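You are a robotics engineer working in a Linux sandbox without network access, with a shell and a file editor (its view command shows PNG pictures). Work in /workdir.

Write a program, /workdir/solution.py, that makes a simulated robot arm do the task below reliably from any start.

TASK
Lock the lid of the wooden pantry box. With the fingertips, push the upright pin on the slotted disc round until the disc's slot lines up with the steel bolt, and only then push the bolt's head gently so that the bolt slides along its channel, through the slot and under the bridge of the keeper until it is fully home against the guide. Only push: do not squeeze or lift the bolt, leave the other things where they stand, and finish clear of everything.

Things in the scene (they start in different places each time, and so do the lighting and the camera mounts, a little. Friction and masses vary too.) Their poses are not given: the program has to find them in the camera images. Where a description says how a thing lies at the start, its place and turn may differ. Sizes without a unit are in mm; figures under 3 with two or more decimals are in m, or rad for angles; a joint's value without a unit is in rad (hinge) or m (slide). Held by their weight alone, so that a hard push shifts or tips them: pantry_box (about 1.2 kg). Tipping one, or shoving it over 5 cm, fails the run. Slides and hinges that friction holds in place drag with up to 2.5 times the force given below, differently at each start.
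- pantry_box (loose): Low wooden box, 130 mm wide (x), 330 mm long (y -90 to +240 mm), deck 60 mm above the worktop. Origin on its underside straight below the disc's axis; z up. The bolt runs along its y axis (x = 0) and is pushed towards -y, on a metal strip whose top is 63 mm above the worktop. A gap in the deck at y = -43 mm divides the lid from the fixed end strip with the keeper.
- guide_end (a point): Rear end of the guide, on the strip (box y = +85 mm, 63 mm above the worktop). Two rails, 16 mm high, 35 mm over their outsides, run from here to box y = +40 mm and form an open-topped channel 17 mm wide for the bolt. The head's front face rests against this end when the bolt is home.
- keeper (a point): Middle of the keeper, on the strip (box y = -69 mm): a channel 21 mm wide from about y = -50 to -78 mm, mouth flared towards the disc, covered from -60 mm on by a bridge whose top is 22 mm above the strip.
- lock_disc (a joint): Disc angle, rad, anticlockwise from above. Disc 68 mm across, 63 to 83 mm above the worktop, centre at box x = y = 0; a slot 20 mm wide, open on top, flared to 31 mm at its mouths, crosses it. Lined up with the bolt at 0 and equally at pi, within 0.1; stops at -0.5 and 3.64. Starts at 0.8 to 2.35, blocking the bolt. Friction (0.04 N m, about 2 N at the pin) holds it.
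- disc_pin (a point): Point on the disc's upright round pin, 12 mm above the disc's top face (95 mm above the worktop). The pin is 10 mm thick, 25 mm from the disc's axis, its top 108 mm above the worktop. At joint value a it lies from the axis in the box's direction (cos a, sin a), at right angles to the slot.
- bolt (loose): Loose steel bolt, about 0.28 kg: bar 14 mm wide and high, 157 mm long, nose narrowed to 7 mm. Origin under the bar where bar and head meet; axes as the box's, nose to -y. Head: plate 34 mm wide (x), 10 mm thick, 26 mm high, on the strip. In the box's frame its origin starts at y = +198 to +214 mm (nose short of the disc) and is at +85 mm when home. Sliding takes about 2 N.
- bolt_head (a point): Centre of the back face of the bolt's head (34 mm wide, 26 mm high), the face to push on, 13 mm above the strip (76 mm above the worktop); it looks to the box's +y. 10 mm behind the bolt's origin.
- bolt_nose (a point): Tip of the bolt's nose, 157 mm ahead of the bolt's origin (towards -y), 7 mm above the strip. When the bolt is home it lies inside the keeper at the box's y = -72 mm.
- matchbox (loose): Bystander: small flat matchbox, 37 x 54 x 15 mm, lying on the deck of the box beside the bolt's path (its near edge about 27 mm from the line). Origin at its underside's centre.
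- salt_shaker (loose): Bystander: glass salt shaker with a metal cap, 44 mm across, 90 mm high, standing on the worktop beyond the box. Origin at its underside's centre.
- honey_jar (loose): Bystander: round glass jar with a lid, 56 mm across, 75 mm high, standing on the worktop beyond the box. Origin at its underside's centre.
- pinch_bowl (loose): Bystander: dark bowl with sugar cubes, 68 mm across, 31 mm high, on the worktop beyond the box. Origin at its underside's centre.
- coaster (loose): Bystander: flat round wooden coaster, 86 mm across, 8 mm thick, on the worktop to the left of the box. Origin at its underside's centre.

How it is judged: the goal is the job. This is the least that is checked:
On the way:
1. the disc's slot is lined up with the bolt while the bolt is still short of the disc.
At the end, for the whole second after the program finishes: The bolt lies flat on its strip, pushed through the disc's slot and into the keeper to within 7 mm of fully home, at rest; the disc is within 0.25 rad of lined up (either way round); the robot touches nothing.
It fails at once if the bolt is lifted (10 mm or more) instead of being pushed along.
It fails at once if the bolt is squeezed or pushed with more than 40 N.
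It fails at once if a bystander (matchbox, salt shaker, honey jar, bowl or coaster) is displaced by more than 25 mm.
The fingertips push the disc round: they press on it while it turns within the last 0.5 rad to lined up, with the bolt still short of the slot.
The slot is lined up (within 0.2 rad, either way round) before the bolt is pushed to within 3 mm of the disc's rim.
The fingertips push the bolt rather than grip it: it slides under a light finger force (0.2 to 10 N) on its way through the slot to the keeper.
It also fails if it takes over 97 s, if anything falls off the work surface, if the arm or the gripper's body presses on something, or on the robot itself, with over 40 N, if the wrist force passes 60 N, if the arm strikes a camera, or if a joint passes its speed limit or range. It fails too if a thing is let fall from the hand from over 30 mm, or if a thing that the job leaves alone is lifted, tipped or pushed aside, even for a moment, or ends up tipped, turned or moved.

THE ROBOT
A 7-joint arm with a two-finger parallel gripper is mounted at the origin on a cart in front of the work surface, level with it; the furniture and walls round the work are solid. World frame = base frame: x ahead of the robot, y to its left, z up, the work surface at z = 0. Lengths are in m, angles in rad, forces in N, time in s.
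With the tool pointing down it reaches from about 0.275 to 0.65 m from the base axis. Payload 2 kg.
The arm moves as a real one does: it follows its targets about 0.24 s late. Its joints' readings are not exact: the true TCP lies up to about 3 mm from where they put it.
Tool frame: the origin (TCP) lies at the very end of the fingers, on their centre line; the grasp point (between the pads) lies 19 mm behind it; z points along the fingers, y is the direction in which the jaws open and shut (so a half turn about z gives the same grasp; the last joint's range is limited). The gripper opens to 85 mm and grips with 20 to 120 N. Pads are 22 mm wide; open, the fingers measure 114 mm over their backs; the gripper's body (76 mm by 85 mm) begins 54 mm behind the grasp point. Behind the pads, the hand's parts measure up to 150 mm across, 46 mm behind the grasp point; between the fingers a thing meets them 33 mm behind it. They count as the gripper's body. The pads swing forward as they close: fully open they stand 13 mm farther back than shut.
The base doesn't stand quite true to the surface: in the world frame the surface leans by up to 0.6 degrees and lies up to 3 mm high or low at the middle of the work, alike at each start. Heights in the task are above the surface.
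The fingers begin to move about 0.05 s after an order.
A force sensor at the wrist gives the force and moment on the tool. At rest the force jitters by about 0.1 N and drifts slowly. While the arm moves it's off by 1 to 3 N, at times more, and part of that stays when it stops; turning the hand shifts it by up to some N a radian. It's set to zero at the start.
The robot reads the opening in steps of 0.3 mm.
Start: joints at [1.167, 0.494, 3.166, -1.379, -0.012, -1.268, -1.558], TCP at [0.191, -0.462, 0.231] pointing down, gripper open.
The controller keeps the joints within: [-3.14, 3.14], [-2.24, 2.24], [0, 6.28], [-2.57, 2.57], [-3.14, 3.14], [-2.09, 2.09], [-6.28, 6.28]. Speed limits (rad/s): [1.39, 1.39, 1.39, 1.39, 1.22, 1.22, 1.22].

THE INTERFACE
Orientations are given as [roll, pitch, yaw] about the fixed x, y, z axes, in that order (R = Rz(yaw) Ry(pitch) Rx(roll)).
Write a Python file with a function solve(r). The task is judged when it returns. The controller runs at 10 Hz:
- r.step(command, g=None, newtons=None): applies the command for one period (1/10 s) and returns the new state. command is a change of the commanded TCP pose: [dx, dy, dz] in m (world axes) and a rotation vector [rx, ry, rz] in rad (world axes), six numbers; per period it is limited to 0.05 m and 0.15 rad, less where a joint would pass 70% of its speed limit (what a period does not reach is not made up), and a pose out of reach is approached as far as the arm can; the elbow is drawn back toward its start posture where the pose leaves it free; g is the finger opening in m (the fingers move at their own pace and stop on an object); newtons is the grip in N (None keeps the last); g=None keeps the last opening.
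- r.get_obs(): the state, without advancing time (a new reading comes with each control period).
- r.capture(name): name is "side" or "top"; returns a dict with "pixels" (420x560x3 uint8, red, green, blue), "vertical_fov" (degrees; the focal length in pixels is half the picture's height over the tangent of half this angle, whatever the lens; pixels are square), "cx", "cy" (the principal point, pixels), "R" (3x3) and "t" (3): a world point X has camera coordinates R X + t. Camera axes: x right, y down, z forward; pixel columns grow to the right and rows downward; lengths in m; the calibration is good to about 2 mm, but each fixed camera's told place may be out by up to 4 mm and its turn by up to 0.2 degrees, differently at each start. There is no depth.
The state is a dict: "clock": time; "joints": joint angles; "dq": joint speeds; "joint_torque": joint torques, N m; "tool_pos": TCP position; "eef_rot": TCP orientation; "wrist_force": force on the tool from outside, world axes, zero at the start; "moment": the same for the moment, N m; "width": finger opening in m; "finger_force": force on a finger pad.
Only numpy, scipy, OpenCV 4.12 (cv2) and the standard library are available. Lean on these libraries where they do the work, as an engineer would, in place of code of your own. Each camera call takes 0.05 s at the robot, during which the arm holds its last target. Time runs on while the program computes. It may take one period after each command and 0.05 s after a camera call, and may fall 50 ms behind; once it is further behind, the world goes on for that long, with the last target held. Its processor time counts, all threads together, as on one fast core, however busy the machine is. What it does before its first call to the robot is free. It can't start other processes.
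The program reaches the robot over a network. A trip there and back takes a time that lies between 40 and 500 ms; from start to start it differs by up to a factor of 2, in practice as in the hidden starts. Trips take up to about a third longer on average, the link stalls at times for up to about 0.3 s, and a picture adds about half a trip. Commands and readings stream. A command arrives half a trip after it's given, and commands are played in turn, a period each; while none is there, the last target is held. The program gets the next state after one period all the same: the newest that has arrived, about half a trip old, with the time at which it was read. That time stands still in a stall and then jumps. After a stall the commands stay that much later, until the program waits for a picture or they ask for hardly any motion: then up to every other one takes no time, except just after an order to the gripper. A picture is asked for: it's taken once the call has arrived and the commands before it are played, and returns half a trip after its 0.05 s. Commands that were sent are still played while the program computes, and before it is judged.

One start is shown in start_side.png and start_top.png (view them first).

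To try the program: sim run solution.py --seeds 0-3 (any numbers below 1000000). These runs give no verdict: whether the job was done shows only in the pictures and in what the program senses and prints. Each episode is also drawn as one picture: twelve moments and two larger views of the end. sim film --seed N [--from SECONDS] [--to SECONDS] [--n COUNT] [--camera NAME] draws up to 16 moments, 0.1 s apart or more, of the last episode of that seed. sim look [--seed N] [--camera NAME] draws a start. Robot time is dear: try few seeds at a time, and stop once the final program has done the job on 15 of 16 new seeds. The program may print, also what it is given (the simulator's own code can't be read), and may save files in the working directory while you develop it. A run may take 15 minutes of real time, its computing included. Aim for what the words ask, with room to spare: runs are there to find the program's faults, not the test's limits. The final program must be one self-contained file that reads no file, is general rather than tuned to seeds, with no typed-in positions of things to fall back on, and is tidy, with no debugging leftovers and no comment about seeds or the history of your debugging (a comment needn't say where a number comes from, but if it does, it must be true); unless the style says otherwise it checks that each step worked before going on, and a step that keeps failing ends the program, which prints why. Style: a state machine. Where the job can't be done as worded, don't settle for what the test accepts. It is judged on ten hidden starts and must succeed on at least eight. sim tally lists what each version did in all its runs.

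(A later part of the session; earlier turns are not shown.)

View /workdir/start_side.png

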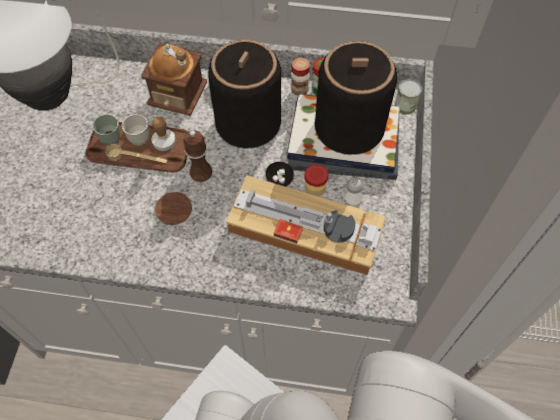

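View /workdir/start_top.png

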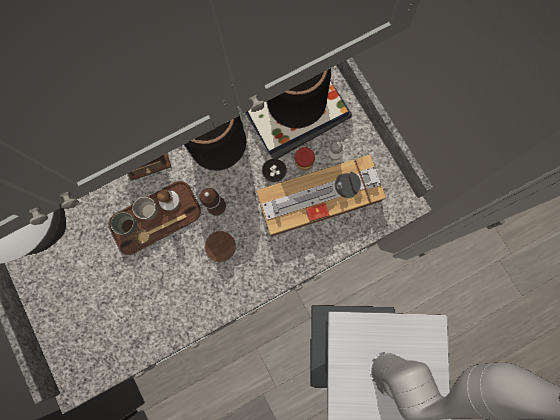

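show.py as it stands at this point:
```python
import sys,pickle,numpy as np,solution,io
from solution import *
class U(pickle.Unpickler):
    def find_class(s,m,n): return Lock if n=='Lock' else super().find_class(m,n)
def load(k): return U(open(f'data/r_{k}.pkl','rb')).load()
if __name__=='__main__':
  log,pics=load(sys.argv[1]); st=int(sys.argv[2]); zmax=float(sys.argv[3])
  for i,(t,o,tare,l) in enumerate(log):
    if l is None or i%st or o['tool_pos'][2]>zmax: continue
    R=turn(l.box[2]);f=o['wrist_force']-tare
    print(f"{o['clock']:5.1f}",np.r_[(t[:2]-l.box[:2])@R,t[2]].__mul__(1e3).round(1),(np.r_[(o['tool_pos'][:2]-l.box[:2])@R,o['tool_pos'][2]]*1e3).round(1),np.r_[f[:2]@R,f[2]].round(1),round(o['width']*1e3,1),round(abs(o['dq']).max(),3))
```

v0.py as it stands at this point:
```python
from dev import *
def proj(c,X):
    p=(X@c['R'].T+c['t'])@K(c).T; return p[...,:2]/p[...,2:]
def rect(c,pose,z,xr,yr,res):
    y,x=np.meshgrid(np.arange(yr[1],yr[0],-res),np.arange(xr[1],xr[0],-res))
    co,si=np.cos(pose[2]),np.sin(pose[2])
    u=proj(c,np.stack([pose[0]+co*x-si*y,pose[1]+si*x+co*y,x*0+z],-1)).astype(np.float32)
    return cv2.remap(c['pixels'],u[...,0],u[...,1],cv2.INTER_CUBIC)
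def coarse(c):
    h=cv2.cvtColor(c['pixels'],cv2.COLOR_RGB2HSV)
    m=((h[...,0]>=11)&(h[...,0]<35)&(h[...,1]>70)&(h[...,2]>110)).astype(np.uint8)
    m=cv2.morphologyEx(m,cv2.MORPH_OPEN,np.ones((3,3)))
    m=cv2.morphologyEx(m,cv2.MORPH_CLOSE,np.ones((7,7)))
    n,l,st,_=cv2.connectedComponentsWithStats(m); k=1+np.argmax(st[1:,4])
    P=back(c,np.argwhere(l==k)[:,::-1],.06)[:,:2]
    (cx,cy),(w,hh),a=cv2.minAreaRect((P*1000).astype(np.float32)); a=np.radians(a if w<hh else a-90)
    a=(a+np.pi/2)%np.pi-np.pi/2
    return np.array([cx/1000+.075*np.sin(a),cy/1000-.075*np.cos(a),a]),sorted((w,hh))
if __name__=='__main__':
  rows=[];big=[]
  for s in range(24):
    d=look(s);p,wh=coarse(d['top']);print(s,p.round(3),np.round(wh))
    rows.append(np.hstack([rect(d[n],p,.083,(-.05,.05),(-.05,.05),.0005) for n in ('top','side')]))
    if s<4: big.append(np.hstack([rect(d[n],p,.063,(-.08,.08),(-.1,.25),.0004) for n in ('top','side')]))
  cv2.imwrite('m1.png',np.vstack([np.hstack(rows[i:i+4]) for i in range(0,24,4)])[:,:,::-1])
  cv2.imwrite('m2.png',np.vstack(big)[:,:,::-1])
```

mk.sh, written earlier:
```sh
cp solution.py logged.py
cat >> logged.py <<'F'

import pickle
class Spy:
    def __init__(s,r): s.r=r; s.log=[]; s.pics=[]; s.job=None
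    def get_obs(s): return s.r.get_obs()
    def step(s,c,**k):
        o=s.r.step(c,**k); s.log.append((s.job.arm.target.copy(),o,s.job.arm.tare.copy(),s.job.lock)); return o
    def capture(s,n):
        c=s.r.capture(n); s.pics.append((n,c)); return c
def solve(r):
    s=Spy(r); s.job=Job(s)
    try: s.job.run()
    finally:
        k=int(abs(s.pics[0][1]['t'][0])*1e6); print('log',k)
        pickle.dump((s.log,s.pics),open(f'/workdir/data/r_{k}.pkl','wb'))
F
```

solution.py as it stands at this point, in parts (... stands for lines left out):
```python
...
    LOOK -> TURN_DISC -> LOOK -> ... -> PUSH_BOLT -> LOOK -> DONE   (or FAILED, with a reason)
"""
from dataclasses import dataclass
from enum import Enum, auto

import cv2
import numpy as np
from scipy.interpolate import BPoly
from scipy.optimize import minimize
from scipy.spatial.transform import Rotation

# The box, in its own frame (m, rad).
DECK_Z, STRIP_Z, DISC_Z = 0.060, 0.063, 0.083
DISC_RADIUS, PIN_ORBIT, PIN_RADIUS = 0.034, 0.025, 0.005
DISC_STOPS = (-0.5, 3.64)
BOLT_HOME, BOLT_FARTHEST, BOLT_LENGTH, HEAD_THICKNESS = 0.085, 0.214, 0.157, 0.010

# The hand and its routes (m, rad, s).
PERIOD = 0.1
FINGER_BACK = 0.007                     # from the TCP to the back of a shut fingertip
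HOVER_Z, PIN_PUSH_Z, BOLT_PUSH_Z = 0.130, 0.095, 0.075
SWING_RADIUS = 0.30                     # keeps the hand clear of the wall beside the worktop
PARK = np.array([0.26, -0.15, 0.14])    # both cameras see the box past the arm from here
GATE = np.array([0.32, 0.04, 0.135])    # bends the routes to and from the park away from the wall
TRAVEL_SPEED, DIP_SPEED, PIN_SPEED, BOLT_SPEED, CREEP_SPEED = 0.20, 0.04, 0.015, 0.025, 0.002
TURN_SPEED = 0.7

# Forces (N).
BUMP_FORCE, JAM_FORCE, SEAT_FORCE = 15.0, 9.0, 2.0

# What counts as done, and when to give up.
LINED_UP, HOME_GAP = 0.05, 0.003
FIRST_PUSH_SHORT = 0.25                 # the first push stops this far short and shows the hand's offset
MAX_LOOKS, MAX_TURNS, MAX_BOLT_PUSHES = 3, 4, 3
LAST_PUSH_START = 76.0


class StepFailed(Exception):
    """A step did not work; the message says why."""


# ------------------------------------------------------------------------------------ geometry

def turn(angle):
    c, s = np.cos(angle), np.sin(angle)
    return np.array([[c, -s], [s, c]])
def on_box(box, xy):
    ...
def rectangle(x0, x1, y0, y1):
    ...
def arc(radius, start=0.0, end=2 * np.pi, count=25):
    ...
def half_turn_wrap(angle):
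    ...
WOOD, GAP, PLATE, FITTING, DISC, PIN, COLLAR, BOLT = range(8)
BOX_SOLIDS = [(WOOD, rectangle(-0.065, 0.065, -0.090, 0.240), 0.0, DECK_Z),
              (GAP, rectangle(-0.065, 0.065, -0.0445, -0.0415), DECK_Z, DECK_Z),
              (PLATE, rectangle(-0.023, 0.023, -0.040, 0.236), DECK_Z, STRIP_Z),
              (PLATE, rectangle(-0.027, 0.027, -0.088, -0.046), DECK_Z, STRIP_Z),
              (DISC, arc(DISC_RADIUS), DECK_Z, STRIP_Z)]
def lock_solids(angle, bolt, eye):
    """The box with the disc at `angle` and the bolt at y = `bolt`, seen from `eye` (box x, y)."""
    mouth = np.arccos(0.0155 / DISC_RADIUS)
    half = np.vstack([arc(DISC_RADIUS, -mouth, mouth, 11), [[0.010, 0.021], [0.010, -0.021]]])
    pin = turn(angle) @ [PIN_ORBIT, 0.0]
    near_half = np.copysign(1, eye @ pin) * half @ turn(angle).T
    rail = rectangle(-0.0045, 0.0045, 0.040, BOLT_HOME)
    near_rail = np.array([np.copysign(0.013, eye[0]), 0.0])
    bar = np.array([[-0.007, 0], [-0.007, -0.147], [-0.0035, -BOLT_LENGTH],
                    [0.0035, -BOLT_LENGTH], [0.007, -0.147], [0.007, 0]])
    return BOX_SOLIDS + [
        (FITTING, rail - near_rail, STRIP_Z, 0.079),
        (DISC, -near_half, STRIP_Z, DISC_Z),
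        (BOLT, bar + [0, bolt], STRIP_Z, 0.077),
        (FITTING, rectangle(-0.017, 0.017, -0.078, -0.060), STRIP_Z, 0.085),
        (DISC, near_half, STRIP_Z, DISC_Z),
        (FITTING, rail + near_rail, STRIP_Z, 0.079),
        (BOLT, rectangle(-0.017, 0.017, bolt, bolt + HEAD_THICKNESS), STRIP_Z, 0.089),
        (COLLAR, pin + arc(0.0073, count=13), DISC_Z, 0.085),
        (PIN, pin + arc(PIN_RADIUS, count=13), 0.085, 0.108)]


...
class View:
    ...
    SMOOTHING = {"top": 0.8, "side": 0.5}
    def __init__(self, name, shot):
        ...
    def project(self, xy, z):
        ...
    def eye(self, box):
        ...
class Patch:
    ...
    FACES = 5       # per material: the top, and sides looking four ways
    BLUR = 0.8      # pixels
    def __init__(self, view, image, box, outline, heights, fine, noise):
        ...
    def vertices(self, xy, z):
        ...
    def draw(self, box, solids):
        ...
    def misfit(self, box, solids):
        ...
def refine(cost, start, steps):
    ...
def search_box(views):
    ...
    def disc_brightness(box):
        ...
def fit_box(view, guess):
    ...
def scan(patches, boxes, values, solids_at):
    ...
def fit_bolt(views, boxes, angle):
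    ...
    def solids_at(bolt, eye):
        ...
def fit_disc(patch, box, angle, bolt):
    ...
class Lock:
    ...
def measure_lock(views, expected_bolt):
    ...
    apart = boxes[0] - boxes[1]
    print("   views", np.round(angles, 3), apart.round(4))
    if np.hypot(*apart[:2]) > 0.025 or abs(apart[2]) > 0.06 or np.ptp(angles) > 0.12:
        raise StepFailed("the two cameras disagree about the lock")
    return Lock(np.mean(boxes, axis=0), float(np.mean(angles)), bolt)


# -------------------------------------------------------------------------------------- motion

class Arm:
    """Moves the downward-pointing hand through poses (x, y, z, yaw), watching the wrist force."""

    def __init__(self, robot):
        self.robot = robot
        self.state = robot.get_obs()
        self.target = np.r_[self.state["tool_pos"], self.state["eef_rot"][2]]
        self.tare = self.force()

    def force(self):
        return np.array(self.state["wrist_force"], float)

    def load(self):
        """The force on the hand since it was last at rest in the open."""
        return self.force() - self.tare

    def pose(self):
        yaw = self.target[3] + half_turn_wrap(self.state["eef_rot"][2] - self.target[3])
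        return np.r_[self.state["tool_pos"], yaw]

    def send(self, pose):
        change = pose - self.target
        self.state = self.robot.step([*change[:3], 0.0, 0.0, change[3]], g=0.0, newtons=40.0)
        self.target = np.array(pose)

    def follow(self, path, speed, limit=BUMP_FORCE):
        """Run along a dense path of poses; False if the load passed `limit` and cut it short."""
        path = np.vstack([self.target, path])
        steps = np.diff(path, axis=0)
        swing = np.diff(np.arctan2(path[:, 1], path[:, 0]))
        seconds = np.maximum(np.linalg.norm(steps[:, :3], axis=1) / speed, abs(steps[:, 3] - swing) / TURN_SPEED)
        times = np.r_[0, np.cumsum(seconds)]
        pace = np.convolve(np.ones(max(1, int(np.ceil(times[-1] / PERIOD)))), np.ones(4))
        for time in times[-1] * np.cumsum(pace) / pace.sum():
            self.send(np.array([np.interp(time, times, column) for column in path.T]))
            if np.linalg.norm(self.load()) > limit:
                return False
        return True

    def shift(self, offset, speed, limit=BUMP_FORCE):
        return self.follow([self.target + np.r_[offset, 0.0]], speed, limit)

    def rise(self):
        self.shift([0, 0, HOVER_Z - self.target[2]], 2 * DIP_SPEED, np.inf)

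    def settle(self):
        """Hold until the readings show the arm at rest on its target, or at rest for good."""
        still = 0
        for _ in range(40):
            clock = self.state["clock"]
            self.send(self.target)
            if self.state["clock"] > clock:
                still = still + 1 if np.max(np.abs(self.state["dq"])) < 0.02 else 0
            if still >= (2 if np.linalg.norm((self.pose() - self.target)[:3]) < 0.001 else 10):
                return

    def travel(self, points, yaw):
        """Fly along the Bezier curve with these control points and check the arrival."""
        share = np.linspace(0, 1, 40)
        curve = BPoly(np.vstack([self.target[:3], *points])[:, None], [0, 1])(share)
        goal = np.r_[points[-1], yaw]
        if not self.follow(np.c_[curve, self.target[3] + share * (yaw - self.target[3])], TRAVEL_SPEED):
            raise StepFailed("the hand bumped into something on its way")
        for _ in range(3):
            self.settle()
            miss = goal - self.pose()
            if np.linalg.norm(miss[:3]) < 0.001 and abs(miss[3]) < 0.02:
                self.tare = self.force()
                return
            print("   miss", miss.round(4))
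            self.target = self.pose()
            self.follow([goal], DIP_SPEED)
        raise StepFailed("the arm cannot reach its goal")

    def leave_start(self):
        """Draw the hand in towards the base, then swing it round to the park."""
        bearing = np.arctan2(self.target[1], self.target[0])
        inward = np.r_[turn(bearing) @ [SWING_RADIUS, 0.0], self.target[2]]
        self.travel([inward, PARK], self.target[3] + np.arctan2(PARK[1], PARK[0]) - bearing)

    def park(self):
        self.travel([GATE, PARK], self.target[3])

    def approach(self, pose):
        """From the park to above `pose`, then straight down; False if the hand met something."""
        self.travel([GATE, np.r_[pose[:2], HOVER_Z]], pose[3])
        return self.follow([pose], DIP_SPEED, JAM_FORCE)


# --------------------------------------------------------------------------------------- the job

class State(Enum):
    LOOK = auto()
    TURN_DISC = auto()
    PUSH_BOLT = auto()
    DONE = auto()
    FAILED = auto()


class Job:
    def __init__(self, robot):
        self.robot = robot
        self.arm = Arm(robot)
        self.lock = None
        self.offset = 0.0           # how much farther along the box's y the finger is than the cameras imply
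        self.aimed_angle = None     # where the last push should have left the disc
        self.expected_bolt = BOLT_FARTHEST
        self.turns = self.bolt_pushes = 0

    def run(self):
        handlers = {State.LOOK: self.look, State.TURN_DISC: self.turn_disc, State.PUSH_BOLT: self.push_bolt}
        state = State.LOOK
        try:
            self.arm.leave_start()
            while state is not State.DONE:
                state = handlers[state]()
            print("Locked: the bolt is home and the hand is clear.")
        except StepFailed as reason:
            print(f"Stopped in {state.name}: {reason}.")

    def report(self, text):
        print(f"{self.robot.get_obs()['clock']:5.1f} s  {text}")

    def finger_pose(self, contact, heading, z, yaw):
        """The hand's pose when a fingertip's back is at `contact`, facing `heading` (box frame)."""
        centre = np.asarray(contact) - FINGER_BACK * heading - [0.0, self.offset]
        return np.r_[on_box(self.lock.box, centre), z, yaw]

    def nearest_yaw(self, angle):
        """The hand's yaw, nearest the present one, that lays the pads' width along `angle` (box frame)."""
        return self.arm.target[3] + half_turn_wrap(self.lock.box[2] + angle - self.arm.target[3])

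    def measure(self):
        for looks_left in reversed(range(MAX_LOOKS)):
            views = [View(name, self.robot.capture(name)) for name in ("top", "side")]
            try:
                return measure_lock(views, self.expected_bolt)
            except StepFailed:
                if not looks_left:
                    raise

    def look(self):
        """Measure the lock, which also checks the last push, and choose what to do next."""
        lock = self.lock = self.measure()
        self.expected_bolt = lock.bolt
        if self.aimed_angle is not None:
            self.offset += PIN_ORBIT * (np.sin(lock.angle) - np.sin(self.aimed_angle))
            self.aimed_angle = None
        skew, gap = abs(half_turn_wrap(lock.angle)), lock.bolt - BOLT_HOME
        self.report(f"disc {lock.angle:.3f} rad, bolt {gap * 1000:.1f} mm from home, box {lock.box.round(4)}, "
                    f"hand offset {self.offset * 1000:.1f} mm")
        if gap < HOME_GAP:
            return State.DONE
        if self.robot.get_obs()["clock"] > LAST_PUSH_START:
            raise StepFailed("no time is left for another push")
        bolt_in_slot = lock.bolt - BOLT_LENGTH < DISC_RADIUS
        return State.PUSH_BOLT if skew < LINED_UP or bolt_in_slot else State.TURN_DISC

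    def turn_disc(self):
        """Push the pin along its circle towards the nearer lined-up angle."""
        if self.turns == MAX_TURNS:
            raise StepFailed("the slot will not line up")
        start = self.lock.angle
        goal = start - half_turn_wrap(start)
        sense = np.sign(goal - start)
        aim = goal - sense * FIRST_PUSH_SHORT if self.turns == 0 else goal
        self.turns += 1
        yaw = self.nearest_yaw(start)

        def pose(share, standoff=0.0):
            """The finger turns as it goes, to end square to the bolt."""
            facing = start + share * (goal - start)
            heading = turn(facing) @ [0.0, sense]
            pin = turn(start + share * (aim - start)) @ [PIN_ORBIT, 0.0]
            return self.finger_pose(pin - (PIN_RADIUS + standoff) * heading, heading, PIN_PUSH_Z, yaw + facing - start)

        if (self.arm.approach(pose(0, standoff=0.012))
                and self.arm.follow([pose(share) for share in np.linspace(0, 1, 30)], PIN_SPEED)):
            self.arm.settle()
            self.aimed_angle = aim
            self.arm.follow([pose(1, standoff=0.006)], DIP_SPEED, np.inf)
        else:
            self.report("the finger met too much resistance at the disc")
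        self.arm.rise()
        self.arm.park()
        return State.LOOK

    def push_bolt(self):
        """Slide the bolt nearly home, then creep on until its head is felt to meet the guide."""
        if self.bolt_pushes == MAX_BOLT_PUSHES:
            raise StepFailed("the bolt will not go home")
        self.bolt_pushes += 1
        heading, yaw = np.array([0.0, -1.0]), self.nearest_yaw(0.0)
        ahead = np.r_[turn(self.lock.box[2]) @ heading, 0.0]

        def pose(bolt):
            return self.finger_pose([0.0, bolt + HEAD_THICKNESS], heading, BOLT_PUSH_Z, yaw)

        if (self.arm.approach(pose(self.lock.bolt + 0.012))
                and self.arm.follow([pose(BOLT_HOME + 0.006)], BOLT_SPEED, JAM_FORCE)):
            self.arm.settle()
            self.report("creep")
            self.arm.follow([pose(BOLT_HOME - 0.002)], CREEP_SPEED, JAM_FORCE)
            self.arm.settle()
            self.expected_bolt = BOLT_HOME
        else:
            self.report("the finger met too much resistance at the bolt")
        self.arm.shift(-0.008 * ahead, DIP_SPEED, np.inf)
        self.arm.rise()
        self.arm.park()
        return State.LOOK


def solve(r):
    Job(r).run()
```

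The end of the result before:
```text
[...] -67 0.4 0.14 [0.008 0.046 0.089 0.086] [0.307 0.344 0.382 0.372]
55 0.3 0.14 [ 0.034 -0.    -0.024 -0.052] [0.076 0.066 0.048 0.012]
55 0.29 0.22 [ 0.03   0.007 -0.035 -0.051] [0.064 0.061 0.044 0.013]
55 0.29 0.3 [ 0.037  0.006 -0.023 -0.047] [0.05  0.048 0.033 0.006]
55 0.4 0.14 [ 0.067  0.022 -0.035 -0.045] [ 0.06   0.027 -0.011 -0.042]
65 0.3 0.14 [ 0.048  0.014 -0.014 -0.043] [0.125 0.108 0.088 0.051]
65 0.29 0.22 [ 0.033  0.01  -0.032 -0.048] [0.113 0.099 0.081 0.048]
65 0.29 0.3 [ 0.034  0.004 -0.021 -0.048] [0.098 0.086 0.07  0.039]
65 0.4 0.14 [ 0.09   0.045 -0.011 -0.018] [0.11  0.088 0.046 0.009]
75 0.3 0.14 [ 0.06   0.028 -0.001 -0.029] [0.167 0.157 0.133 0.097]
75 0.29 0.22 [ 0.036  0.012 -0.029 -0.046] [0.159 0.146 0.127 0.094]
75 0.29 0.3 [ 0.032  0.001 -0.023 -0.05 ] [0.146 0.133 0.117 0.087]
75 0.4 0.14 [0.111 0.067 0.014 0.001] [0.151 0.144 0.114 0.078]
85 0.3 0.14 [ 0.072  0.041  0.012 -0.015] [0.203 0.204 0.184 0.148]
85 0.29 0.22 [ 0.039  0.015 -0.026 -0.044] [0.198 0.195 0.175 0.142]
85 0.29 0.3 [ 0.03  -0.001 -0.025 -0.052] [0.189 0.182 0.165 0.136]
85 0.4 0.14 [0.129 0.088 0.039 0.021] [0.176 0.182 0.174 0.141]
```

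```bash
cd /workdir; cat > edit.py <<'E'
s=open('solution.py').read()
head=s[:s.index("# -------------------------------------------------------------------------------------- motion")]
a=head.index("# The hand and its routes"); b=head.index("class StepFailed")
head=head[:a]+'''# The hand and its routes (m, rad, s).
PERIOD = 0.1
FINGER_BACK = 0.013                     # from the TCP to the back of a shut fingertip
STANDOFF = 0.012                        # the finger comes down this far behind what it will push
HOVER_Z, PIN_PUSH_Z, BOLT_PUSH_Z = 0.130, 0.095, 0.075
SWING_RADIUS = 0.30                     # keeps the hand clear of the wall beside the worktop
PARK = np.array([0.11, 0.38, 0.14])     # both cameras see the lock past the arm from here
TRAVEL_SPEED, DIP_SPEED, PIN_SPEED, BOLT_SPEED, CREEP_SPEED = 0.20, 0.04, 0.015, 0.025, 0.002
TURN_SPEED = 0.7

# Forces (N): one at the wrist, the others on the pushing fingertip.
BUMP_FORCE = 15.0
TOUCH_FORCE, JAM_FORCE, SEAT_FORCE = 1.0, 5.5, 1.5

# What counts as done, and when to give up.
LINED_UP, STILL_LINED_UP, HOME_GAP = 0.05, 0.2, 0.004
FIRST_PUSH_SHORT = 0.25                 # the first push stops this far short and shows the hand's offset
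MAX_OFFSET = 0.012
MAX_LOOKS, MAX_TURNS, MAX_BOLT_PUSHES = 3, 4, 3
LAST_PUSH_START = 73.0


'''+head[b:]
head=head.replace("from scipy.interpolate import BPoly\n","").replace("from scipy.spatial.transform import Rotation\n","")
open('solution.py','w').write(head+'''# -------------------------------------------------------------------------------------- motion

class Arm:
    """Moves the shut, downward-pointing hand through poses (x, y, z, yaw), watching the forces."""

    def __init__(self, robot):
        self.robot = robot
        self.state = robot.get_obs()
        self.target = np.r_[self.state["tool_pos"], self.state["eef_rot"][2]]
        self.tare = np.array(self.state["wrist_force"])

    def pose(self):
        yaw = self.target[3] + half_turn_wrap(self.state["eef_rot"][2] - self.target[3])
        return np.r_[self.state["tool_pos"], yaw]

    def fingertip_force(self):
        """With only one finger pushing, the reading is half of that finger's force."""
        return 2 * self.state["finger_force"]

    def send(self, pose):
        change = pose - self.target
        self.state = self.robot.step([*change[:3], 0.0, 0.0, change[3]], g=0.0, newtons=40.0)
        self.target = np.array(pose)

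    def follow(self, path, speed, fingertip_limit=np.inf, wrist_limit=BUMP_FORCE):
        """Run smoothly through a list of poses; False if a force limit cut that short."""
        path = np.vstack([self.target, path])
        steps = np.diff(path, axis=0)
        wrist_turn = steps[:, 3] - np.diff(np.arctan2(path[:, 1], path[:, 0]))
        seconds = np.maximum(np.linalg.norm(steps[:, :3], axis=1) / speed, abs(wrist_turn) / TURN_SPEED)
        times = np.r_[0, np.cumsum(seconds)]
        pace = np.convolve(np.ones(int(times[-1] / PERIOD) + 1), np.ones(4))
        for time in times[-1] * np.cumsum(pace) / pace.sum():
            self.send(np.array([np.interp(time, times, column) for column in path.T]))
            if (self.fingertip_force() > fingertip_limit
                    or np.linalg.norm(self.state["wrist_force"] - self.tare) > wrist_limit):
                return False
        return True

    def settle(self, tolerance):
        """Hold until fresh readings show the hand at rest near its target, or at rest for good."""
        still = 0
        for _ in range(40):
            before = self.state
            self.send(self.target)
            elapsed = self.state["clock"] - before["clock"]
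            if elapsed > 0:
                moved = np.linalg.norm(np.subtract(self.state["tool_pos"], before["tool_pos"]))
                still = still + 1 if moved / elapsed < 0.003 else 0
            if still >= (3 if np.linalg.norm((self.pose() - self.target)[:3]) < tolerance else 10):
                return

    def fly(self, path):
        if not self.follow(path, TRAVEL_SPEED):
            raise StepFailed("the hand bumped into something on its way")

    def pass_wall(self):
        """From the robot's right, draw the hand in and swing it round to straight ahead."""
        x, y, z, yaw = self.target
        start = np.arctan2(y, x)
        bearings = np.linspace(start, 0.0, 40)
        radii = np.interp(bearings, [start, start + 0.25], [np.hypot(x, y), SWING_RADIUS])
        self.fly(np.c_[radii * np.cos(bearings), radii * np.sin(bearings),
                       np.linspace(z, PARK[2], len(bearings)), yaw + bearings - start])

    def approach(self, pose):
        """Fly to above `pose`, check the arrival, and go straight down; False if the finger met something."""
        if self.target[1] < -SWING_RADIUS / 2:
            self.pass_wall()
        above = np.r_[pose[:2], HOVER_Z, pose[3]]
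        for _ in range(3):
            self.fly(np.linspace(self.target, above, 20))
            self.settle(0.001)
            miss = above - self.pose()
            if np.linalg.norm(miss[:3]) < 0.0015 and abs(miss[3]) < 0.03:
                self.tare = np.array(self.state["wrist_force"])
                return self.follow([pose], DIP_SPEED, TOUCH_FORCE)
            self.target = self.pose()   # motion that the controller dropped is not made up
        raise StepFailed("the arm cannot reach the lock")

    def withdraw(self, back):
        """Ease off by `back` (x, y), rise and park."""
        self.follow([self.target + np.r_[back, 0.0, 0.0]], DIP_SPEED, wrist_limit=np.inf)
        self.follow([np.r_[self.target[:2], HOVER_Z, self.target[3]]], 2 * DIP_SPEED, wrist_limit=np.inf)
        self.fly(np.linspace(self.target, np.r_[PARK, self.target[3]], 20))


# ------------------------------------------------------------------------------------- the job

class State(Enum):
    LOOK = auto()
    TURN_DISC = auto()
    PUSH_BOLT = auto()
    DONE = auto()
    FAILED = auto()


class Job:
    def __init__(self, robot):
        self.robot = robot
        self.arm = Arm(robot)
        self.lock = None
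        self.offset = 0.0       # how much farther along the box's y the finger is than the arm and cameras say
        self.give = 0.0         # how far the arm yields while it pushes the pin
        self.pin_left_at = None     # the pin's centre at the end of the last push, going by the arm
        self.seated = False
        self.turns = self.bolt_pushes = 0

    def run(self):
        handlers = {State.LOOK: self.look, State.TURN_DISC: self.turn_disc, State.PUSH_BOLT: self.push_bolt}
        state = State.LOOK
        while state in handlers:
            try:
                state = handlers[state]()
            except StepFailed as reason:
                self.report(f"gave up in {state.name}: {reason}")
                state = State.FAILED
        if state is State.DONE:
            self.report("locked: the bolt is home and the hand is clear")

    def report(self, text):
        print(f"{self.robot.get_obs()['clock']:5.1f} s  {text}")

    def finger_pose(self, contact, heading, z, yaw):
        """The hand's pose with a fingertip's back at `contact`, facing `heading`; all given in the box's frame.

        At yaw 0 the housing on the wrist points towards the robot, away from the cupboards.
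        """
        centre = np.asarray(contact) - FINGER_BACK * heading - [0.0, self.offset]
        return np.r_[on_box(self.lock.box, centre), z, self.lock.box[2] + yaw]

    def measure(self):
        expected_bolt = BOLT_HOME if self.seated else self.lock.bolt if self.lock else BOLT_FARTHEST
        for _ in range(MAX_LOOKS):
            views = [View(name, self.robot.capture(name)) for name in ("top", "side")]
            try:
                return measure_lock(views, expected_bolt)
            except StepFailed as reason:
                self.report(reason)
        raise StepFailed("the lock cannot be measured")

    def look(self):
        """Measure the lock, which also checks the last push, and choose what to do next."""
        lock = self.lock = self.measure()
        if self.pin_left_at is not None:
            by_arm = (self.pin_left_at - lock.box[:2]) @ turn(lock.box[2])
            self.offset = np.clip(PIN_ORBIT * np.sin(lock.angle) - by_arm[1], -MAX_OFFSET, MAX_OFFSET)
            self.pin_left_at = None
        skew, gap = half_turn_wrap(lock.angle), lock.bolt - BOLT_HOME
        self.report(f"slot {skew:+.3f} rad from lined up, bolt {gap * 1000:.1f} mm from home, box at "
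                    f"{lock.box.round(4)}, finger offset {self.offset * 1000:+.1f} mm")
        bolt_in_slot = lock.bolt - BOLT_LENGTH < DISC_RADIUS
        if self.seated and gap < HOME_GAP and abs(skew) < STILL_LINED_UP:
            return State.DONE
        if self.robot.get_obs()["clock"] > LAST_PUSH_START:
            raise StepFailed("no time is left for another push")
        return State.PUSH_BOLT if abs(skew) < (STILL_LINED_UP if bolt_in_slot else LINED_UP) else State.TURN_DISC

    def turn_disc(self):
        """Push the pin along its circle towards the nearer lined-up angle."""
        if self.turns == MAX_TURNS:
            raise StepFailed("the slot will not line up")
        start = self.lock.angle
        goal = start - half_turn_wrap(start)
        sense = np.sign(goal - start)
        aim = goal - sense * FIRST_PUSH_SHORT if self.turns == 0 else goal
        self.turns += 1

        def pose(share, standoff):
            """The finger turns as it goes, to end square to the bolt."""
            facing = start + share * (goal - start)
            heading = turn(facing) @ [0.0, sense]
            pin = turn(start + share * (aim - start)) @ [PIN_ORBIT, 0.0]
            return self.finger_pose(pin - (PIN_RADIUS + standoff) * heading, heading, PIN_PUSH_Z, facing - goal)

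        if (self.arm.approach(pose(0, STANDOFF))
                and self.arm.follow([pose(share, -self.give) for share in np.linspace(0, 1, 30)], PIN_SPEED)):
            self.arm.settle(0.005)
            ahead = turn(self.lock.box[2] + goal) @ [0.0, sense]
            self.pin_left_at = self.arm.pose()[:2] + (FINGER_BACK + PIN_RADIUS) * ahead
            self.give = np.clip((self.arm.target - self.arm.pose())[:2] @ ahead, 0.0, 0.004)
            self.report(f"pushed the pin with {self.arm.fingertip_force():.1f} N")
        else:
            self.report("the finger met an obstacle at the disc")
        self.arm.withdraw(turn(self.arm.target[3] + goal) @ [0.0, -sense * 0.007])
        return State.LOOK

    def push_bolt(self):
        """Slide the bolt nearly home, then creep on until its head is felt to meet the guide."""
        if self.bolt_pushes == MAX_BOLT_PUSHES:
            raise StepFailed("the bolt will not go home")
        self.bolt_pushes += 1
        self.seated = False
        heading = np.array([0.0, -1.0])

        def pose(bolt):
            return self.finger_pose([0.0, bolt + HEAD_THICKNESS], heading, BOLT_PUSH_Z, 0.0)

        if (self.arm.approach(pose(self.lock.bolt + STANDOFF))
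                and self.arm.follow([pose(BOLT_HOME + 0.003)], BOLT_SPEED, JAM_FORCE)):
            self.arm.settle(0.003)
            sliding = self.arm.fingertip_force()
            self.seated = not self.arm.follow([pose(BOLT_HOME - 0.009)], CREEP_SPEED, sliding + SEAT_FORCE)
            self.report(f"slid the bolt with {sliding:.1f} N; stop {'felt' if self.seated else 'not felt'}")
        else:
            self.report("the finger met an obstacle at the bolt")
        self.arm.withdraw(turn(self.lock.box[2]) @ heading * -0.008)
        return State.LOOK


def solve(r):
    Job(r).run()
''')
E
python3 edit.py; sh mk.sh; sim run logged.py --seeds 1-2; sim run logged.py --seeds 20
```

```text
seed 1: ran (56.08 s, 4.62 s of it while the program computed)
  peaks (forces smoothed over 0.04 s; joint_speed as a share of its limit): {'wrist_N': 4.1, 'joint_speed': 0.58}
  printed:
       views [1.03  1.034] [-0.0035  0.008  -0.0035]
      2.3 s  slot +1.032 rad from lined up, bolt 121.5 mm from home, box at [0.4517 0.0797 0.4838], finger offset +0.0 mm
     13.9 s  pushed the pin with 2.6 N
       views [0.427 0.424] [-0.0034  0.0082 -0.004 ]
     20.1 s  slot +0.426 rad from lined up, bolt 121.5 mm from home, box at [0.4516 0.0796 0.4841], finger offset +2.2 mm
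     28.1 s  pushed the pin with 2.6 N
       views [0.016 0.032] [-0.0032  0.0077 -0.0022]
     34.5 s  slot +0.024 rad from lined up, bolt 121.5 mm from home, box at [0.4518 0.0792 0.4831], finger offset +2.3 mm
     48.3 s  slid the bolt with 0.9 N; stop felt
       views [0.018 0.047] [-0.0034  0.0083 -0.0015]
     54.6 s  slot +0.033 rad from lined up, bolt 0.5 mm from home, box at [0.4523 0.0795 0.4837], finger offset +2.3 mm
     54.6 s  locked: the bolt is home and the hand is clear
    log 266581
seed 2: ran (52.71 s, 3.94 s of it while the program computed)
  peaks (forces smoothed over 0.04 s; joint_speed as a share of its limit): {'wrist_N': 4.23, 'joint_speed': 0.57}
  printed:
       views [1.004 0.993] [ 0.0005 -0.0046  0.0005]
      1.6 s  slot +0.999 rad from lined up, bolt 124.0 mm from home, box at [0.4261 0.1032 0.1825], finger offset +0.0 mm
     12.3 s  pushed the pin with 2.4 N
       views [0.391 0.393] [ 0.0007 -0.0052 -0.0013]
     18.5 s  slot +0.392 rad from lined up, bolt 125.0 mm from home, box at [0.4259 0.1029 0.1829], finger offset +1.5 mm
     26.2 s  pushed the pin with 3.4 N
       views [0.031 0.049] [ 0.0003 -0.0048  0.0019]
     32.0 s  slot +0.040 rad from lined up, bolt 125.0 mm from home, box at [0.4259 0.1032 0.1816], finger offset +2.0 mm
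     45.8 s  slid the bolt with 0.4 N; stop felt
       views [0.059 0.045] [ 0.0003 -0.0053  0.001 ]
     51.2 s  slot +0.052 rad from lined up, bolt 0.5 mm from home, box at [0.4261 0.1028 0.1816], finger offset +2.0 mm
     51.2 s  locked: the bolt is home and the hand is clear
    log 276811
seed 1 drawn, picture: /workdir/pics/film_5_1.png
seed 2 drawn, picture: /workdir/pics/film_5_2.png
2 run
seed 20: ran (55.58 s, 4.47 s of it while the program computed)
  peaks (forces smoothed over 0.04 s; joint_speed as a share of its limit): {'wrist_N': 3.6, 'joint_speed': 0.52}
  printed:
       views [2.285 2.298] [-0.0026 -0.0018  0.0019]
      2.1 s  slot -0.850 rad from lined up, bolt 113.5 mm from home, box at [0.4544 0.0687 0.341 ], finger offset +0.0 mm
     12.8 s  pushed the pin with 2.3 N
       views [2.958 2.951] [-0.0027 -0.0017  0.0012]
     19.3 s  slot -0.187 rad from lined up, bolt 115.5 mm from home, box at [0.4544 0.0683 0.3361], finger offset -3.3 mm
     27.1 s  pushed the pin with 3.1 N
       views [3.127 3.105] [-0.0028 -0.002   0.0012]
     33.7 s  slot -0.026 rad from lined up, bolt 115.5 mm from home, box at [0.4545 0.0684 0.3361], finger offset -3.1 mm
     47.9 s  slid the bolt with 0.4 N; stop felt
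       views [3.089 3.077] [-0.003  -0.0027 -0.0049]
     54.1 s  slot -0.059 rad from lined up, bolt 2.5 mm from home, box at [0.4543 0.0682 0.3379], finger offset -3.1 mm
     54.1 s  locked: the bolt is home and the hand is clear
    log 253820
seed 20 drawn, picture: /workdir/pics/film_6_20.png
1 run
```

```bash
cd /workdir; cat > v1.py <<'E'
import sys
from show import *
from v0 import rect
rows=[]
for k in sys.argv[1:]:
    log,p=load(k);l=[x[3] for x in log if x[3] is not None][-1]
    for i in (len(p)-4,len(p)-2):
        rows.append(np.hstack([rect(p[i+j][1],l.box,.075,(-.05,.05),(-.1,.25),.0004) for j in (0,1)]))
    f=np.array([[o['clock'],2*o['finger_force'],((o['tool_pos'][:2]-l.box[:2])@turn(l.box[2]))[1]*1e3] for t,o,_,_ in log if o['tool_pos'][2]<.078])
    print(k,f[:,1].round(2).tolist(), f[:,2].min())
cv2.imwrite('m1.png',np.vstack(rows)[:,:,::-1])
E
python3 v1.py 266581 276811 253820
```

View /workdir/m1.png

View /workdir/pics/film_6_20.png

```text
266581 [0.0, 0.0, 0.0, 0.0, 0.0, 0.0, 0.0, 0.0, 0.87, 0.72, 0.69, 0.69, 0.7, 0.7, 0.71, 0.71, 0.72, 0.73, 0.74, 0.74, 0.75, 0.76, 0.77, 0.78, 0.78, 0.79, 0.8, 0.8, 0.81, 0.82, 0.83, 0.83, 0.84, 0.85, 0.85, 0.84, 0.85, 0.83, 0.84, 0.85, 0.84, 0.85, 0.86, 0.83, 0.85, 0.85, 0.85, 0.86, 0.85, 0.85, 0.85, 0.85, 0.85, 0.82, 0.83, 0.83, 0.83, 0.84, 0.85, 0.85, 0.85, 0.85, 0.85, 0.86, 0.88, 0.9, 0.91, 0.95, 0.85, 0.85, 0.85, 0.86, 0.86, 0.86, 0.86, 0.86, 0.86, 0.86, 0.83, 0.86, 0.86, 1.2, 1.51, 1.79, 1.99, 2.27, 2.49, 2.8, 3.17, 3.4, 3.66, 4.0, 3.87, 3.1, 0.88, 0.0, 0.0, 0.0, 0.0, 0.0] 106.54509817449355
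276811 [0.0, 0.0, 0.0, 0.0, 0.0, 0.0, 0.0, 0.0, 0.34, 0.32, 0.34, 0.35, 0.35, 0.35, 0.35, 0.35, 0.35, 0.36, 0.36, 0.36, 0.36, 0.36, 0.37, 0.37, 0.37, 0.37, 0.38, 0.38, 0.38, 0.38, 0.39, 0.39, 0.39, 0.4, 0.4, 0.4, 0.41, 0.41, 0.41, 0.42, 0.42, 0.42, 0.42, 0.43, 0.43, 0.43, 0.44, 0.43, 0.44, 0.44, 0.44, 0.43, 0.44, 0.44, 0.44, 0.43, 0.43, 0.41, 0.42, 0.42, 0.43, 0.43, 0.43, 0.43, 0.43, 0.45, 0.47, 0.5, 0.4, 0.44, 0.44, 0.43, 0.44, 0.43, 0.43, 0.44, 0.44, 0.43, 0.44, 0.44, 0.44, 0.44, 0.82, 1.01, 1.28, 1.28, 1.77, 2.05, 2.23, 2.52, 2.75, 3.07, 2.96, 1.56, 0.0, 0.0, 0.0, 0.0, 0.0, 0.0] 106.64234853919554
253820 [0.0, 0.0, 0.0, 0.0, 0.0, 0.0, 0.0, 0.0, 0.0, 0.13, 0.44, 0.34, 0.34, 0.35, 0.35, 0.35, 0.36, 0.36, 0.37, 0.37, 0.38, 0.38, 0.39, 0.39, 0.4, 0.4, 0.4, 0.39, 0.4, 0.4, 0.41, 0.41, 0.4, 0.4, 0.41, 0.42, 0.4, 0.4, 0.41, 0.42, 0.4, 0.4, 0.4, 0.42, 0.4, 0.4, 0.41, 0.4, 0.41, 0.4, 0.4, 0.4, 0.39, 0.4, 0.4, 0.4, 0.4, 0.41, 0.41, 0.41, 0.41, 0.41, 0.41, 0.41, 0.41, 0.43, 0.37, 0.4, 0.41, 0.41, 0.41, 0.41, 0.41, 0.41, 0.41, 0.41, 0.41, 0.41, 0.42, 0.41, 0.42, 0.42, 0.79, 1.06, 1.35, 1.63, 1.83, 2.1, 2.32, 2.61, 2.86, 3.07, 3.34, 3.53, 3.11, 1.85, 0.35, 0.0, 0.0, 0.0, 0.0] 111.12337236326441
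```

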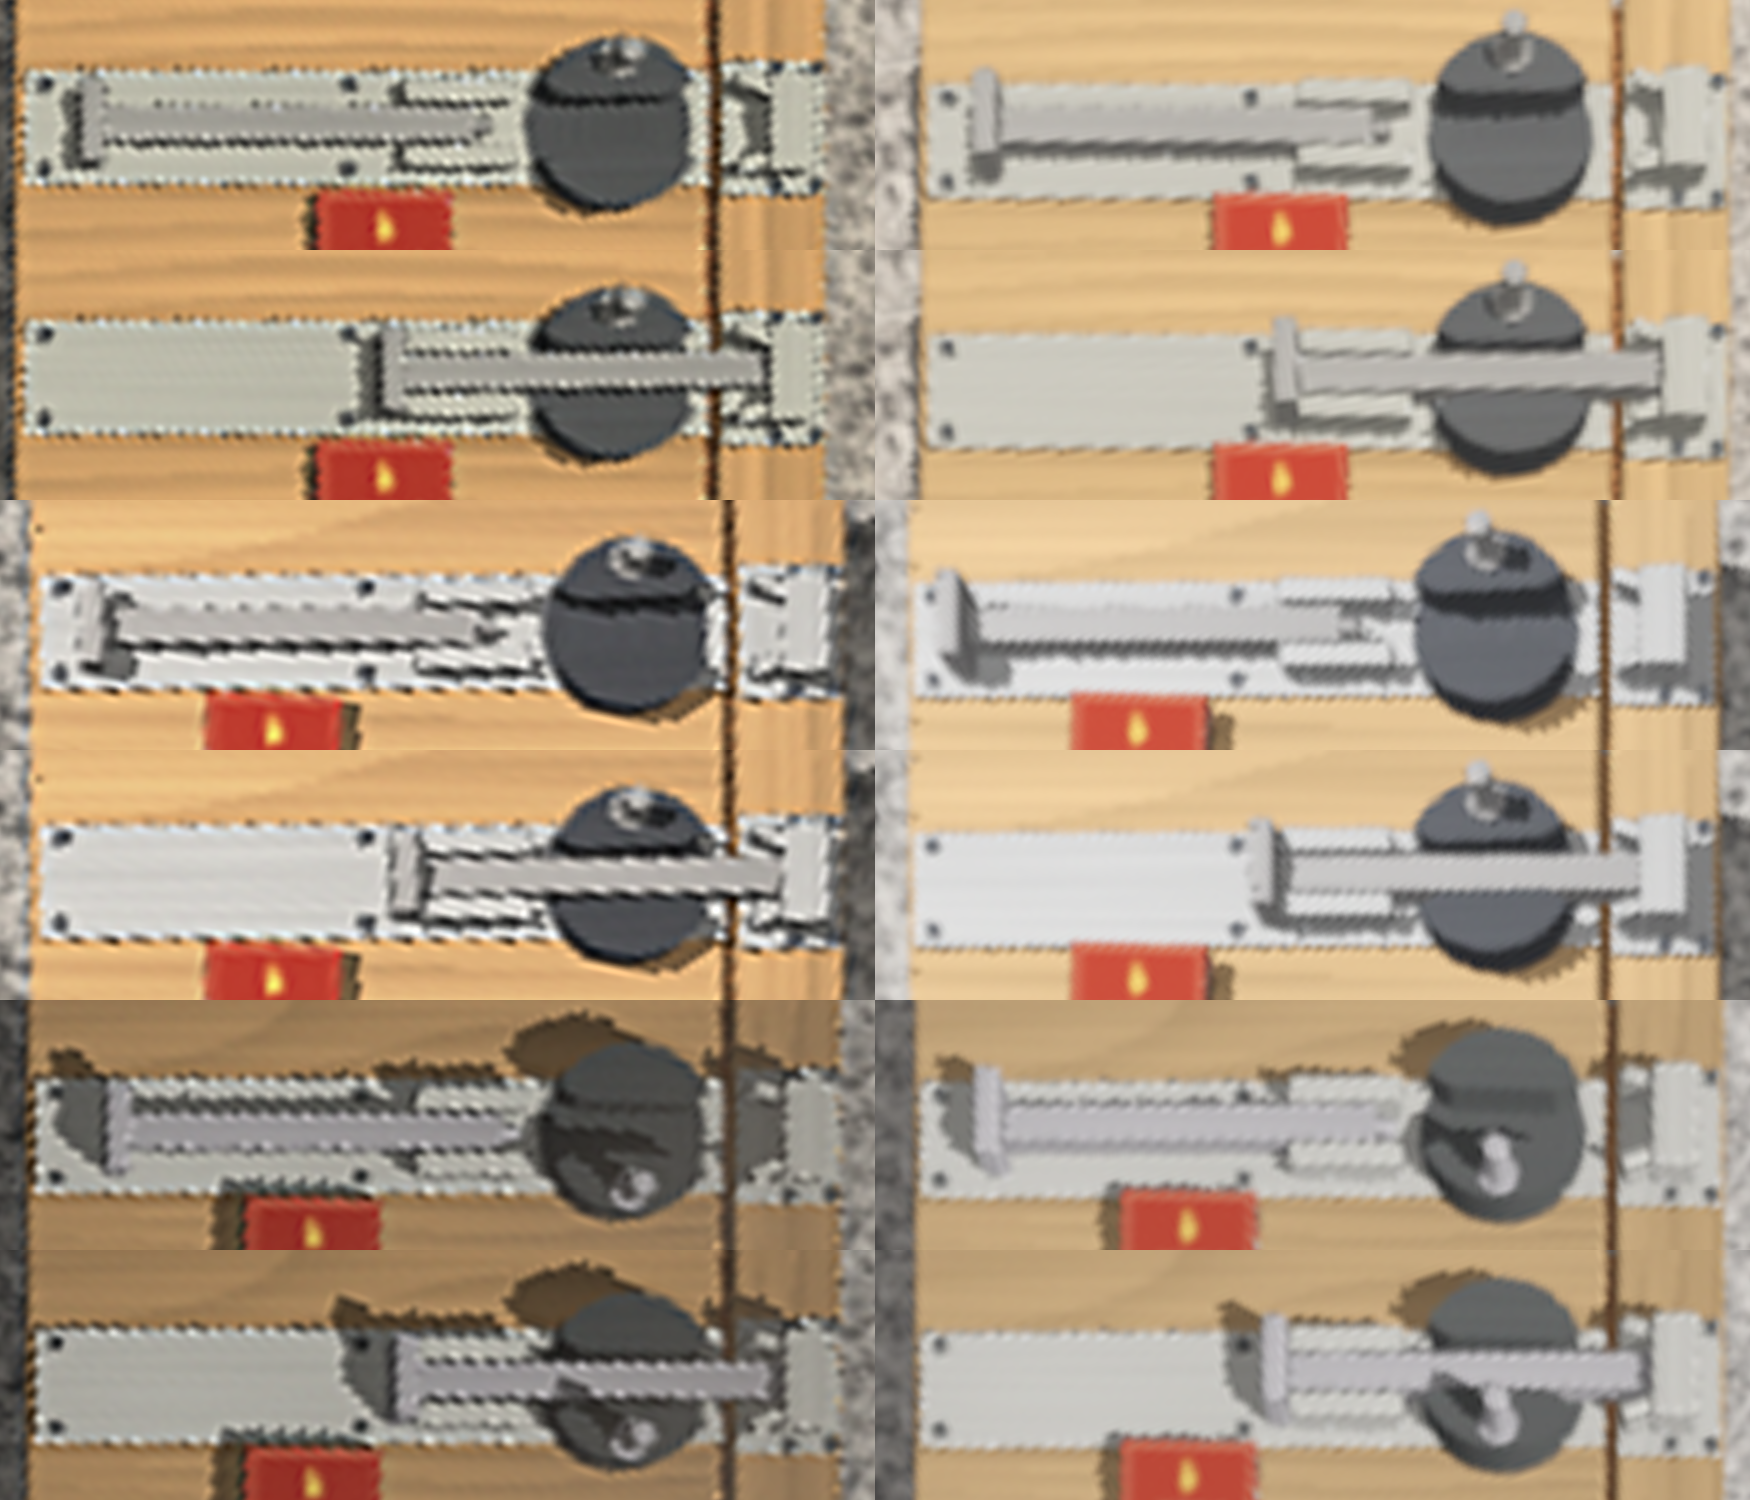

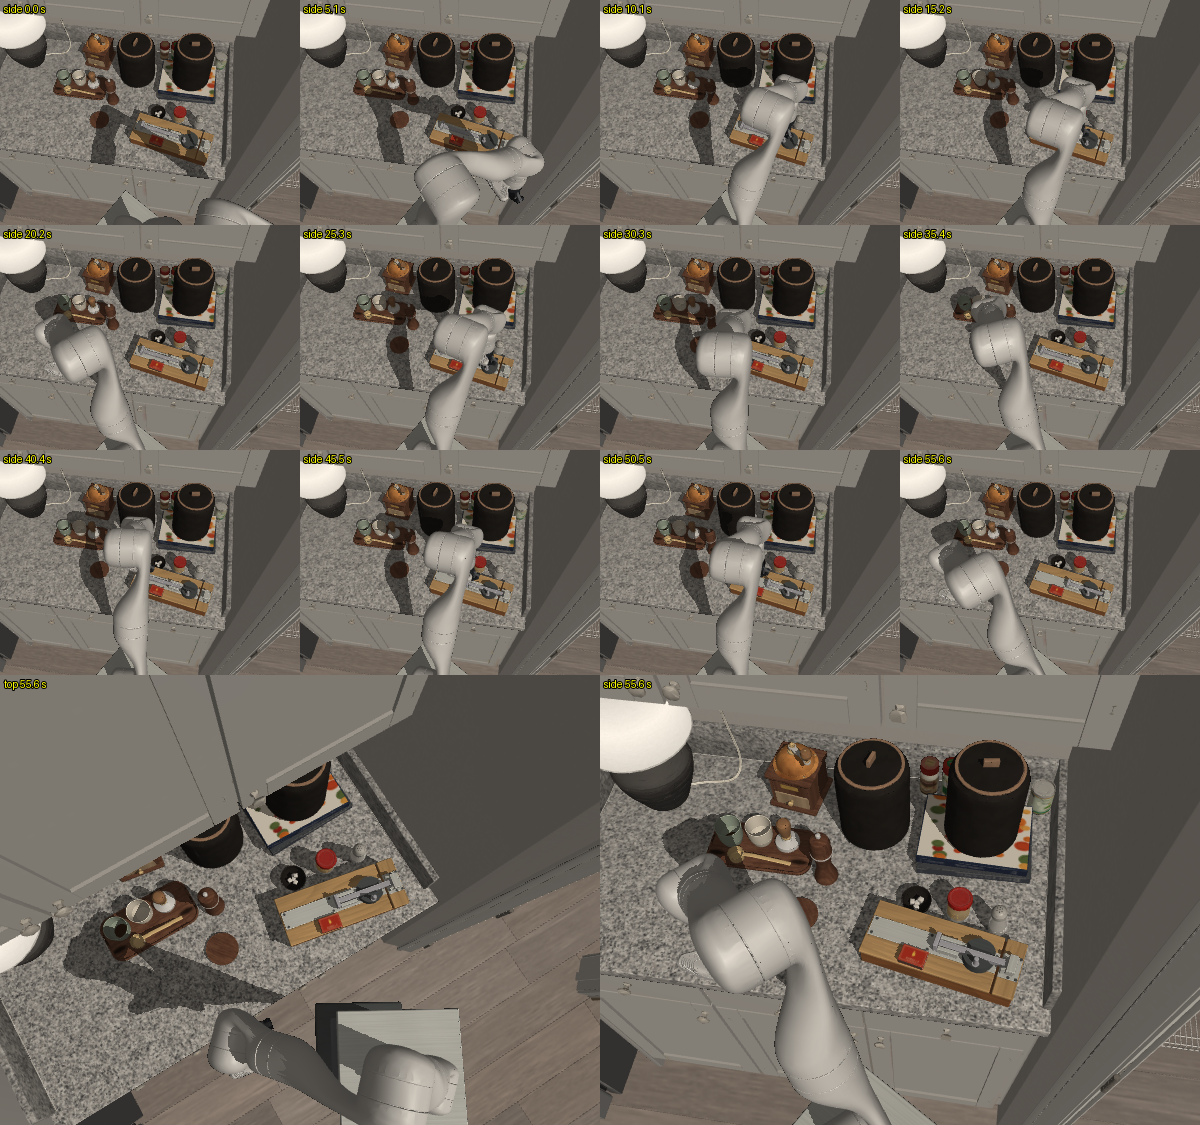

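```bash
cd /workdir; cat > edit.py <<'E'
s=open('solution.py').read()
def rep(a,b):
    global s
    assert s.count(a)==1,a
    s=s.replace(a,b)
rep("from scipy.optimize import minimize\n","from scipy.optimize import minimize\nfrom scipy.spatial.transform import Rotation\n")
rep("BOLT_HOME, BOLT_FARTHEST, BOLT_LENGTH, HEAD_THICKNESS = 0.085, 0.214, 0.157, 0.010\n",
    "BOLT_HOME, BOLT_FARTHEST, BOLT_LENGTH = 0.085, 0.214, 0.157\nHEAD_THICKNESS, HEAD_Z = 0.010, 0.089\n")
rep("STRIP_Z, 0.089)","STRIP_Z, HEAD_Z)")
rep("0.130, 0.095, 0.075\n","""0.130, 0.095, 0.078
BOLT_LEAN, BOLT_SINK = 0.25, 0.002      # the finger leans over the head and sinks as it goes, holding the bolt flat
PIN_SLACK = 0.0007                      # the pin stops about this much short of where the finger is sent
""")
rep('''class Arm:
    """Moves the shut, downward-pointing hand through poses (x, y, z, yaw), watching the forces."""
''','''def attitude(pose):
    return Rotation.from_euler("xz", [np.pi + pose[4], pose[3]])


class Arm:
    """Moves the shut hand through poses (x, y, z, yaw, lean from straight down), watching the forces."""
''')
rep('self.state["eef_rot"][2]]\n        self.tare','self.state["eef_rot"][2], 0.0]\n        self.tare')
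rep('''        yaw = self.target[3] + half_turn_wrap(self.state["eef_rot"][2] - self.target[3])
        return np.r_[self.state["tool_pos"], yaw]
''','''        roll, _, yaw = self.state["eef_rot"]
        return np.r_[self.state["tool_pos"], yaw, half_turn_wrap(roll)]
''')
rep('''        change = pose - self.target
        self.state = self.robot.step([*change[:3], 0.0, 0.0, change[3]], g=0.0, newtons=40.0)
''','''        rotation = (attitude(pose) * attitude(self.target).inv()).as_rotvec()
        self.state = self.robot.step(np.r_[pose[:3] - self.target[:3], rotation], g=0.0, newtons=40.0)
''')
rep("x, y, z, yaw = self.target\n","x, y, z, yaw, _ = self.target\n")
rep("yaw + bearings - start])","yaw + bearings - start, np.zeros(len(bearings))])")
rep("HOVER_Z, pose[3]]","HOVER_Z, pose[3:]]")
rep("abs(miss[3]) < 0.03","np.linalg.norm(miss[3:]) < 0.03")
rep("np.r_[back, 0.0, 0.0]","np.r_[back, 0.0, 0.0, 0.0]")
rep("HOVER_Z, self.target[3]]]","HOVER_Z, self.target[3:]]]")
rep("np.r_[PARK, self.target[3]]","np.r_[PARK, self.target[3], 0.0]")
rep("heading, z, yaw):","heading, z, yaw, lean=0.0):")
rep("self.lock.box[2] + yaw]","self.lock.box[2] + yaw, lean]")
rep("@ ahead, 0.0, 0.004)","@ ahead, 0.0, 0.004) + PIN_SLACK")
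rep("# how far the arm yields while it pushes the pin","# how far the pin falls behind the arm's target")
rep('''            return self.finger_pose([0.0, bolt + HEAD_THICKNESS], heading, BOLT_PUSH_Z, 0.0)
''','''            z = BOLT_PUSH_Z - np.interp(bolt, [BOLT_HOME, BOLT_FARTHEST], [BOLT_SINK, 0.0])
            overhang = (HEAD_Z - z) * np.tan(BOLT_LEAN)
            return self.finger_pose([0.0, bolt + HEAD_THICKNESS + overhang], heading, z, 0.0, BOLT_LEAN)
''')
rep("pose(BOLT_HOME + 0.003)","pose(BOLT_HOME + 0.004)")
open('solution.py','w').write(s)
E
python3 edit.py; sh mk.sh; sim run logged.py --seeds 2-3;
```

```text
seed 2: ran (54.67 s, 5.09 s of it while the program computed)
  peaks (forces smoothed over 0.04 s; joint_speed as a share of its limit): {'wrist_N': 4.22, 'joint_speed': 0.63}
  printed:
       views [1.004 0.993] [ 0.0005 -0.0046  0.0005]
      2.0 s  slot +0.999 rad from lined up, bolt 124.0 mm from home, box at [0.4261 0.1032 0.1825], finger offset +0.0 mm
     12.7 s  pushed the pin with 2.4 N
       views [0.438 0.393] [ 0.0009 -0.0056 -0.0008]
     18.9 s  slot +0.416 rad from lined up, bolt 124.5 mm from home, box at [0.4261 0.1027 0.1831], finger offset +1.8 mm
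     26.8 s  pushed the pin with 3.4 N
       views [ 0.006 -0.022] [ 0.0004 -0.0048  0.0018]
     33.1 s  slot -0.008 rad from lined up, bolt 125.5 mm from home, box at [0.4259 0.1032 0.1819], finger offset +2.0 mm
     47.5 s  slid the bolt with 0.7 N; stop felt
       views [ 0.009 -0.006] [-0.0003 -0.0043  0.0016]
     53.2 s  slot +0.001 rad from lined up, bolt 0.5 mm from home, box at [0.4259 0.1033 0.1814], finger offset +2.0 mm
     53.2 s  locked: the bolt is home and the hand is clear
    log 276811
seed 3: ran (55.73 s, 5.14 s of it while the program computed)
  peaks (forces smoothed over 0.04 s; joint_speed as a share of its limit): {'wrist_N': 4.58, 'joint_speed': 0.62}
  printed:
       views [0.881 0.857] [-0.0002 -0.0006 -0.0038]
      2.5 s  slot +0.869 rad from lined up, bolt 121.5 mm from home, box at [0.4184 0.1525 0.3563], finger offset +0.0 mm
     13.3 s  pushed the pin with 1.4 N
       views [0.152 0.147] [-0.     -0.0011 -0.0023]
     19.8 s  slot +0.150 rad from lined up, bolt 121.5 mm from home, box at [0.4184 0.1525 0.3556], finger offset -3.5 mm
     27.0 s  pushed the pin with 2.0 N
       views [ 0.013 -0.008] [-0.0001 -0.001  -0.0021]
     33.3 s  slot +0.002 rad from lined up, bolt 121.5 mm from home, box at [0.4184 0.1526 0.3555], finger offset -3.0 mm
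     48.0 s  slid the bolt with 1.2 N; stop felt
       views [0.024 0.012] [-0.0002 -0.0008 -0.0002]
     54.2 s  slot +0.018 rad from lined up, bolt 0.5 mm from home, box at [0.419  0.1525 0.3545], finger offset -3.0 mm
     54.2 s  locked: the bolt is home and the hand is clear
    log 273330
seed 2 drawn, picture: /workdir/pics/film_8_2.png
seed 3 drawn, picture: /workdir/pics/film_8_3.png
2 run
```

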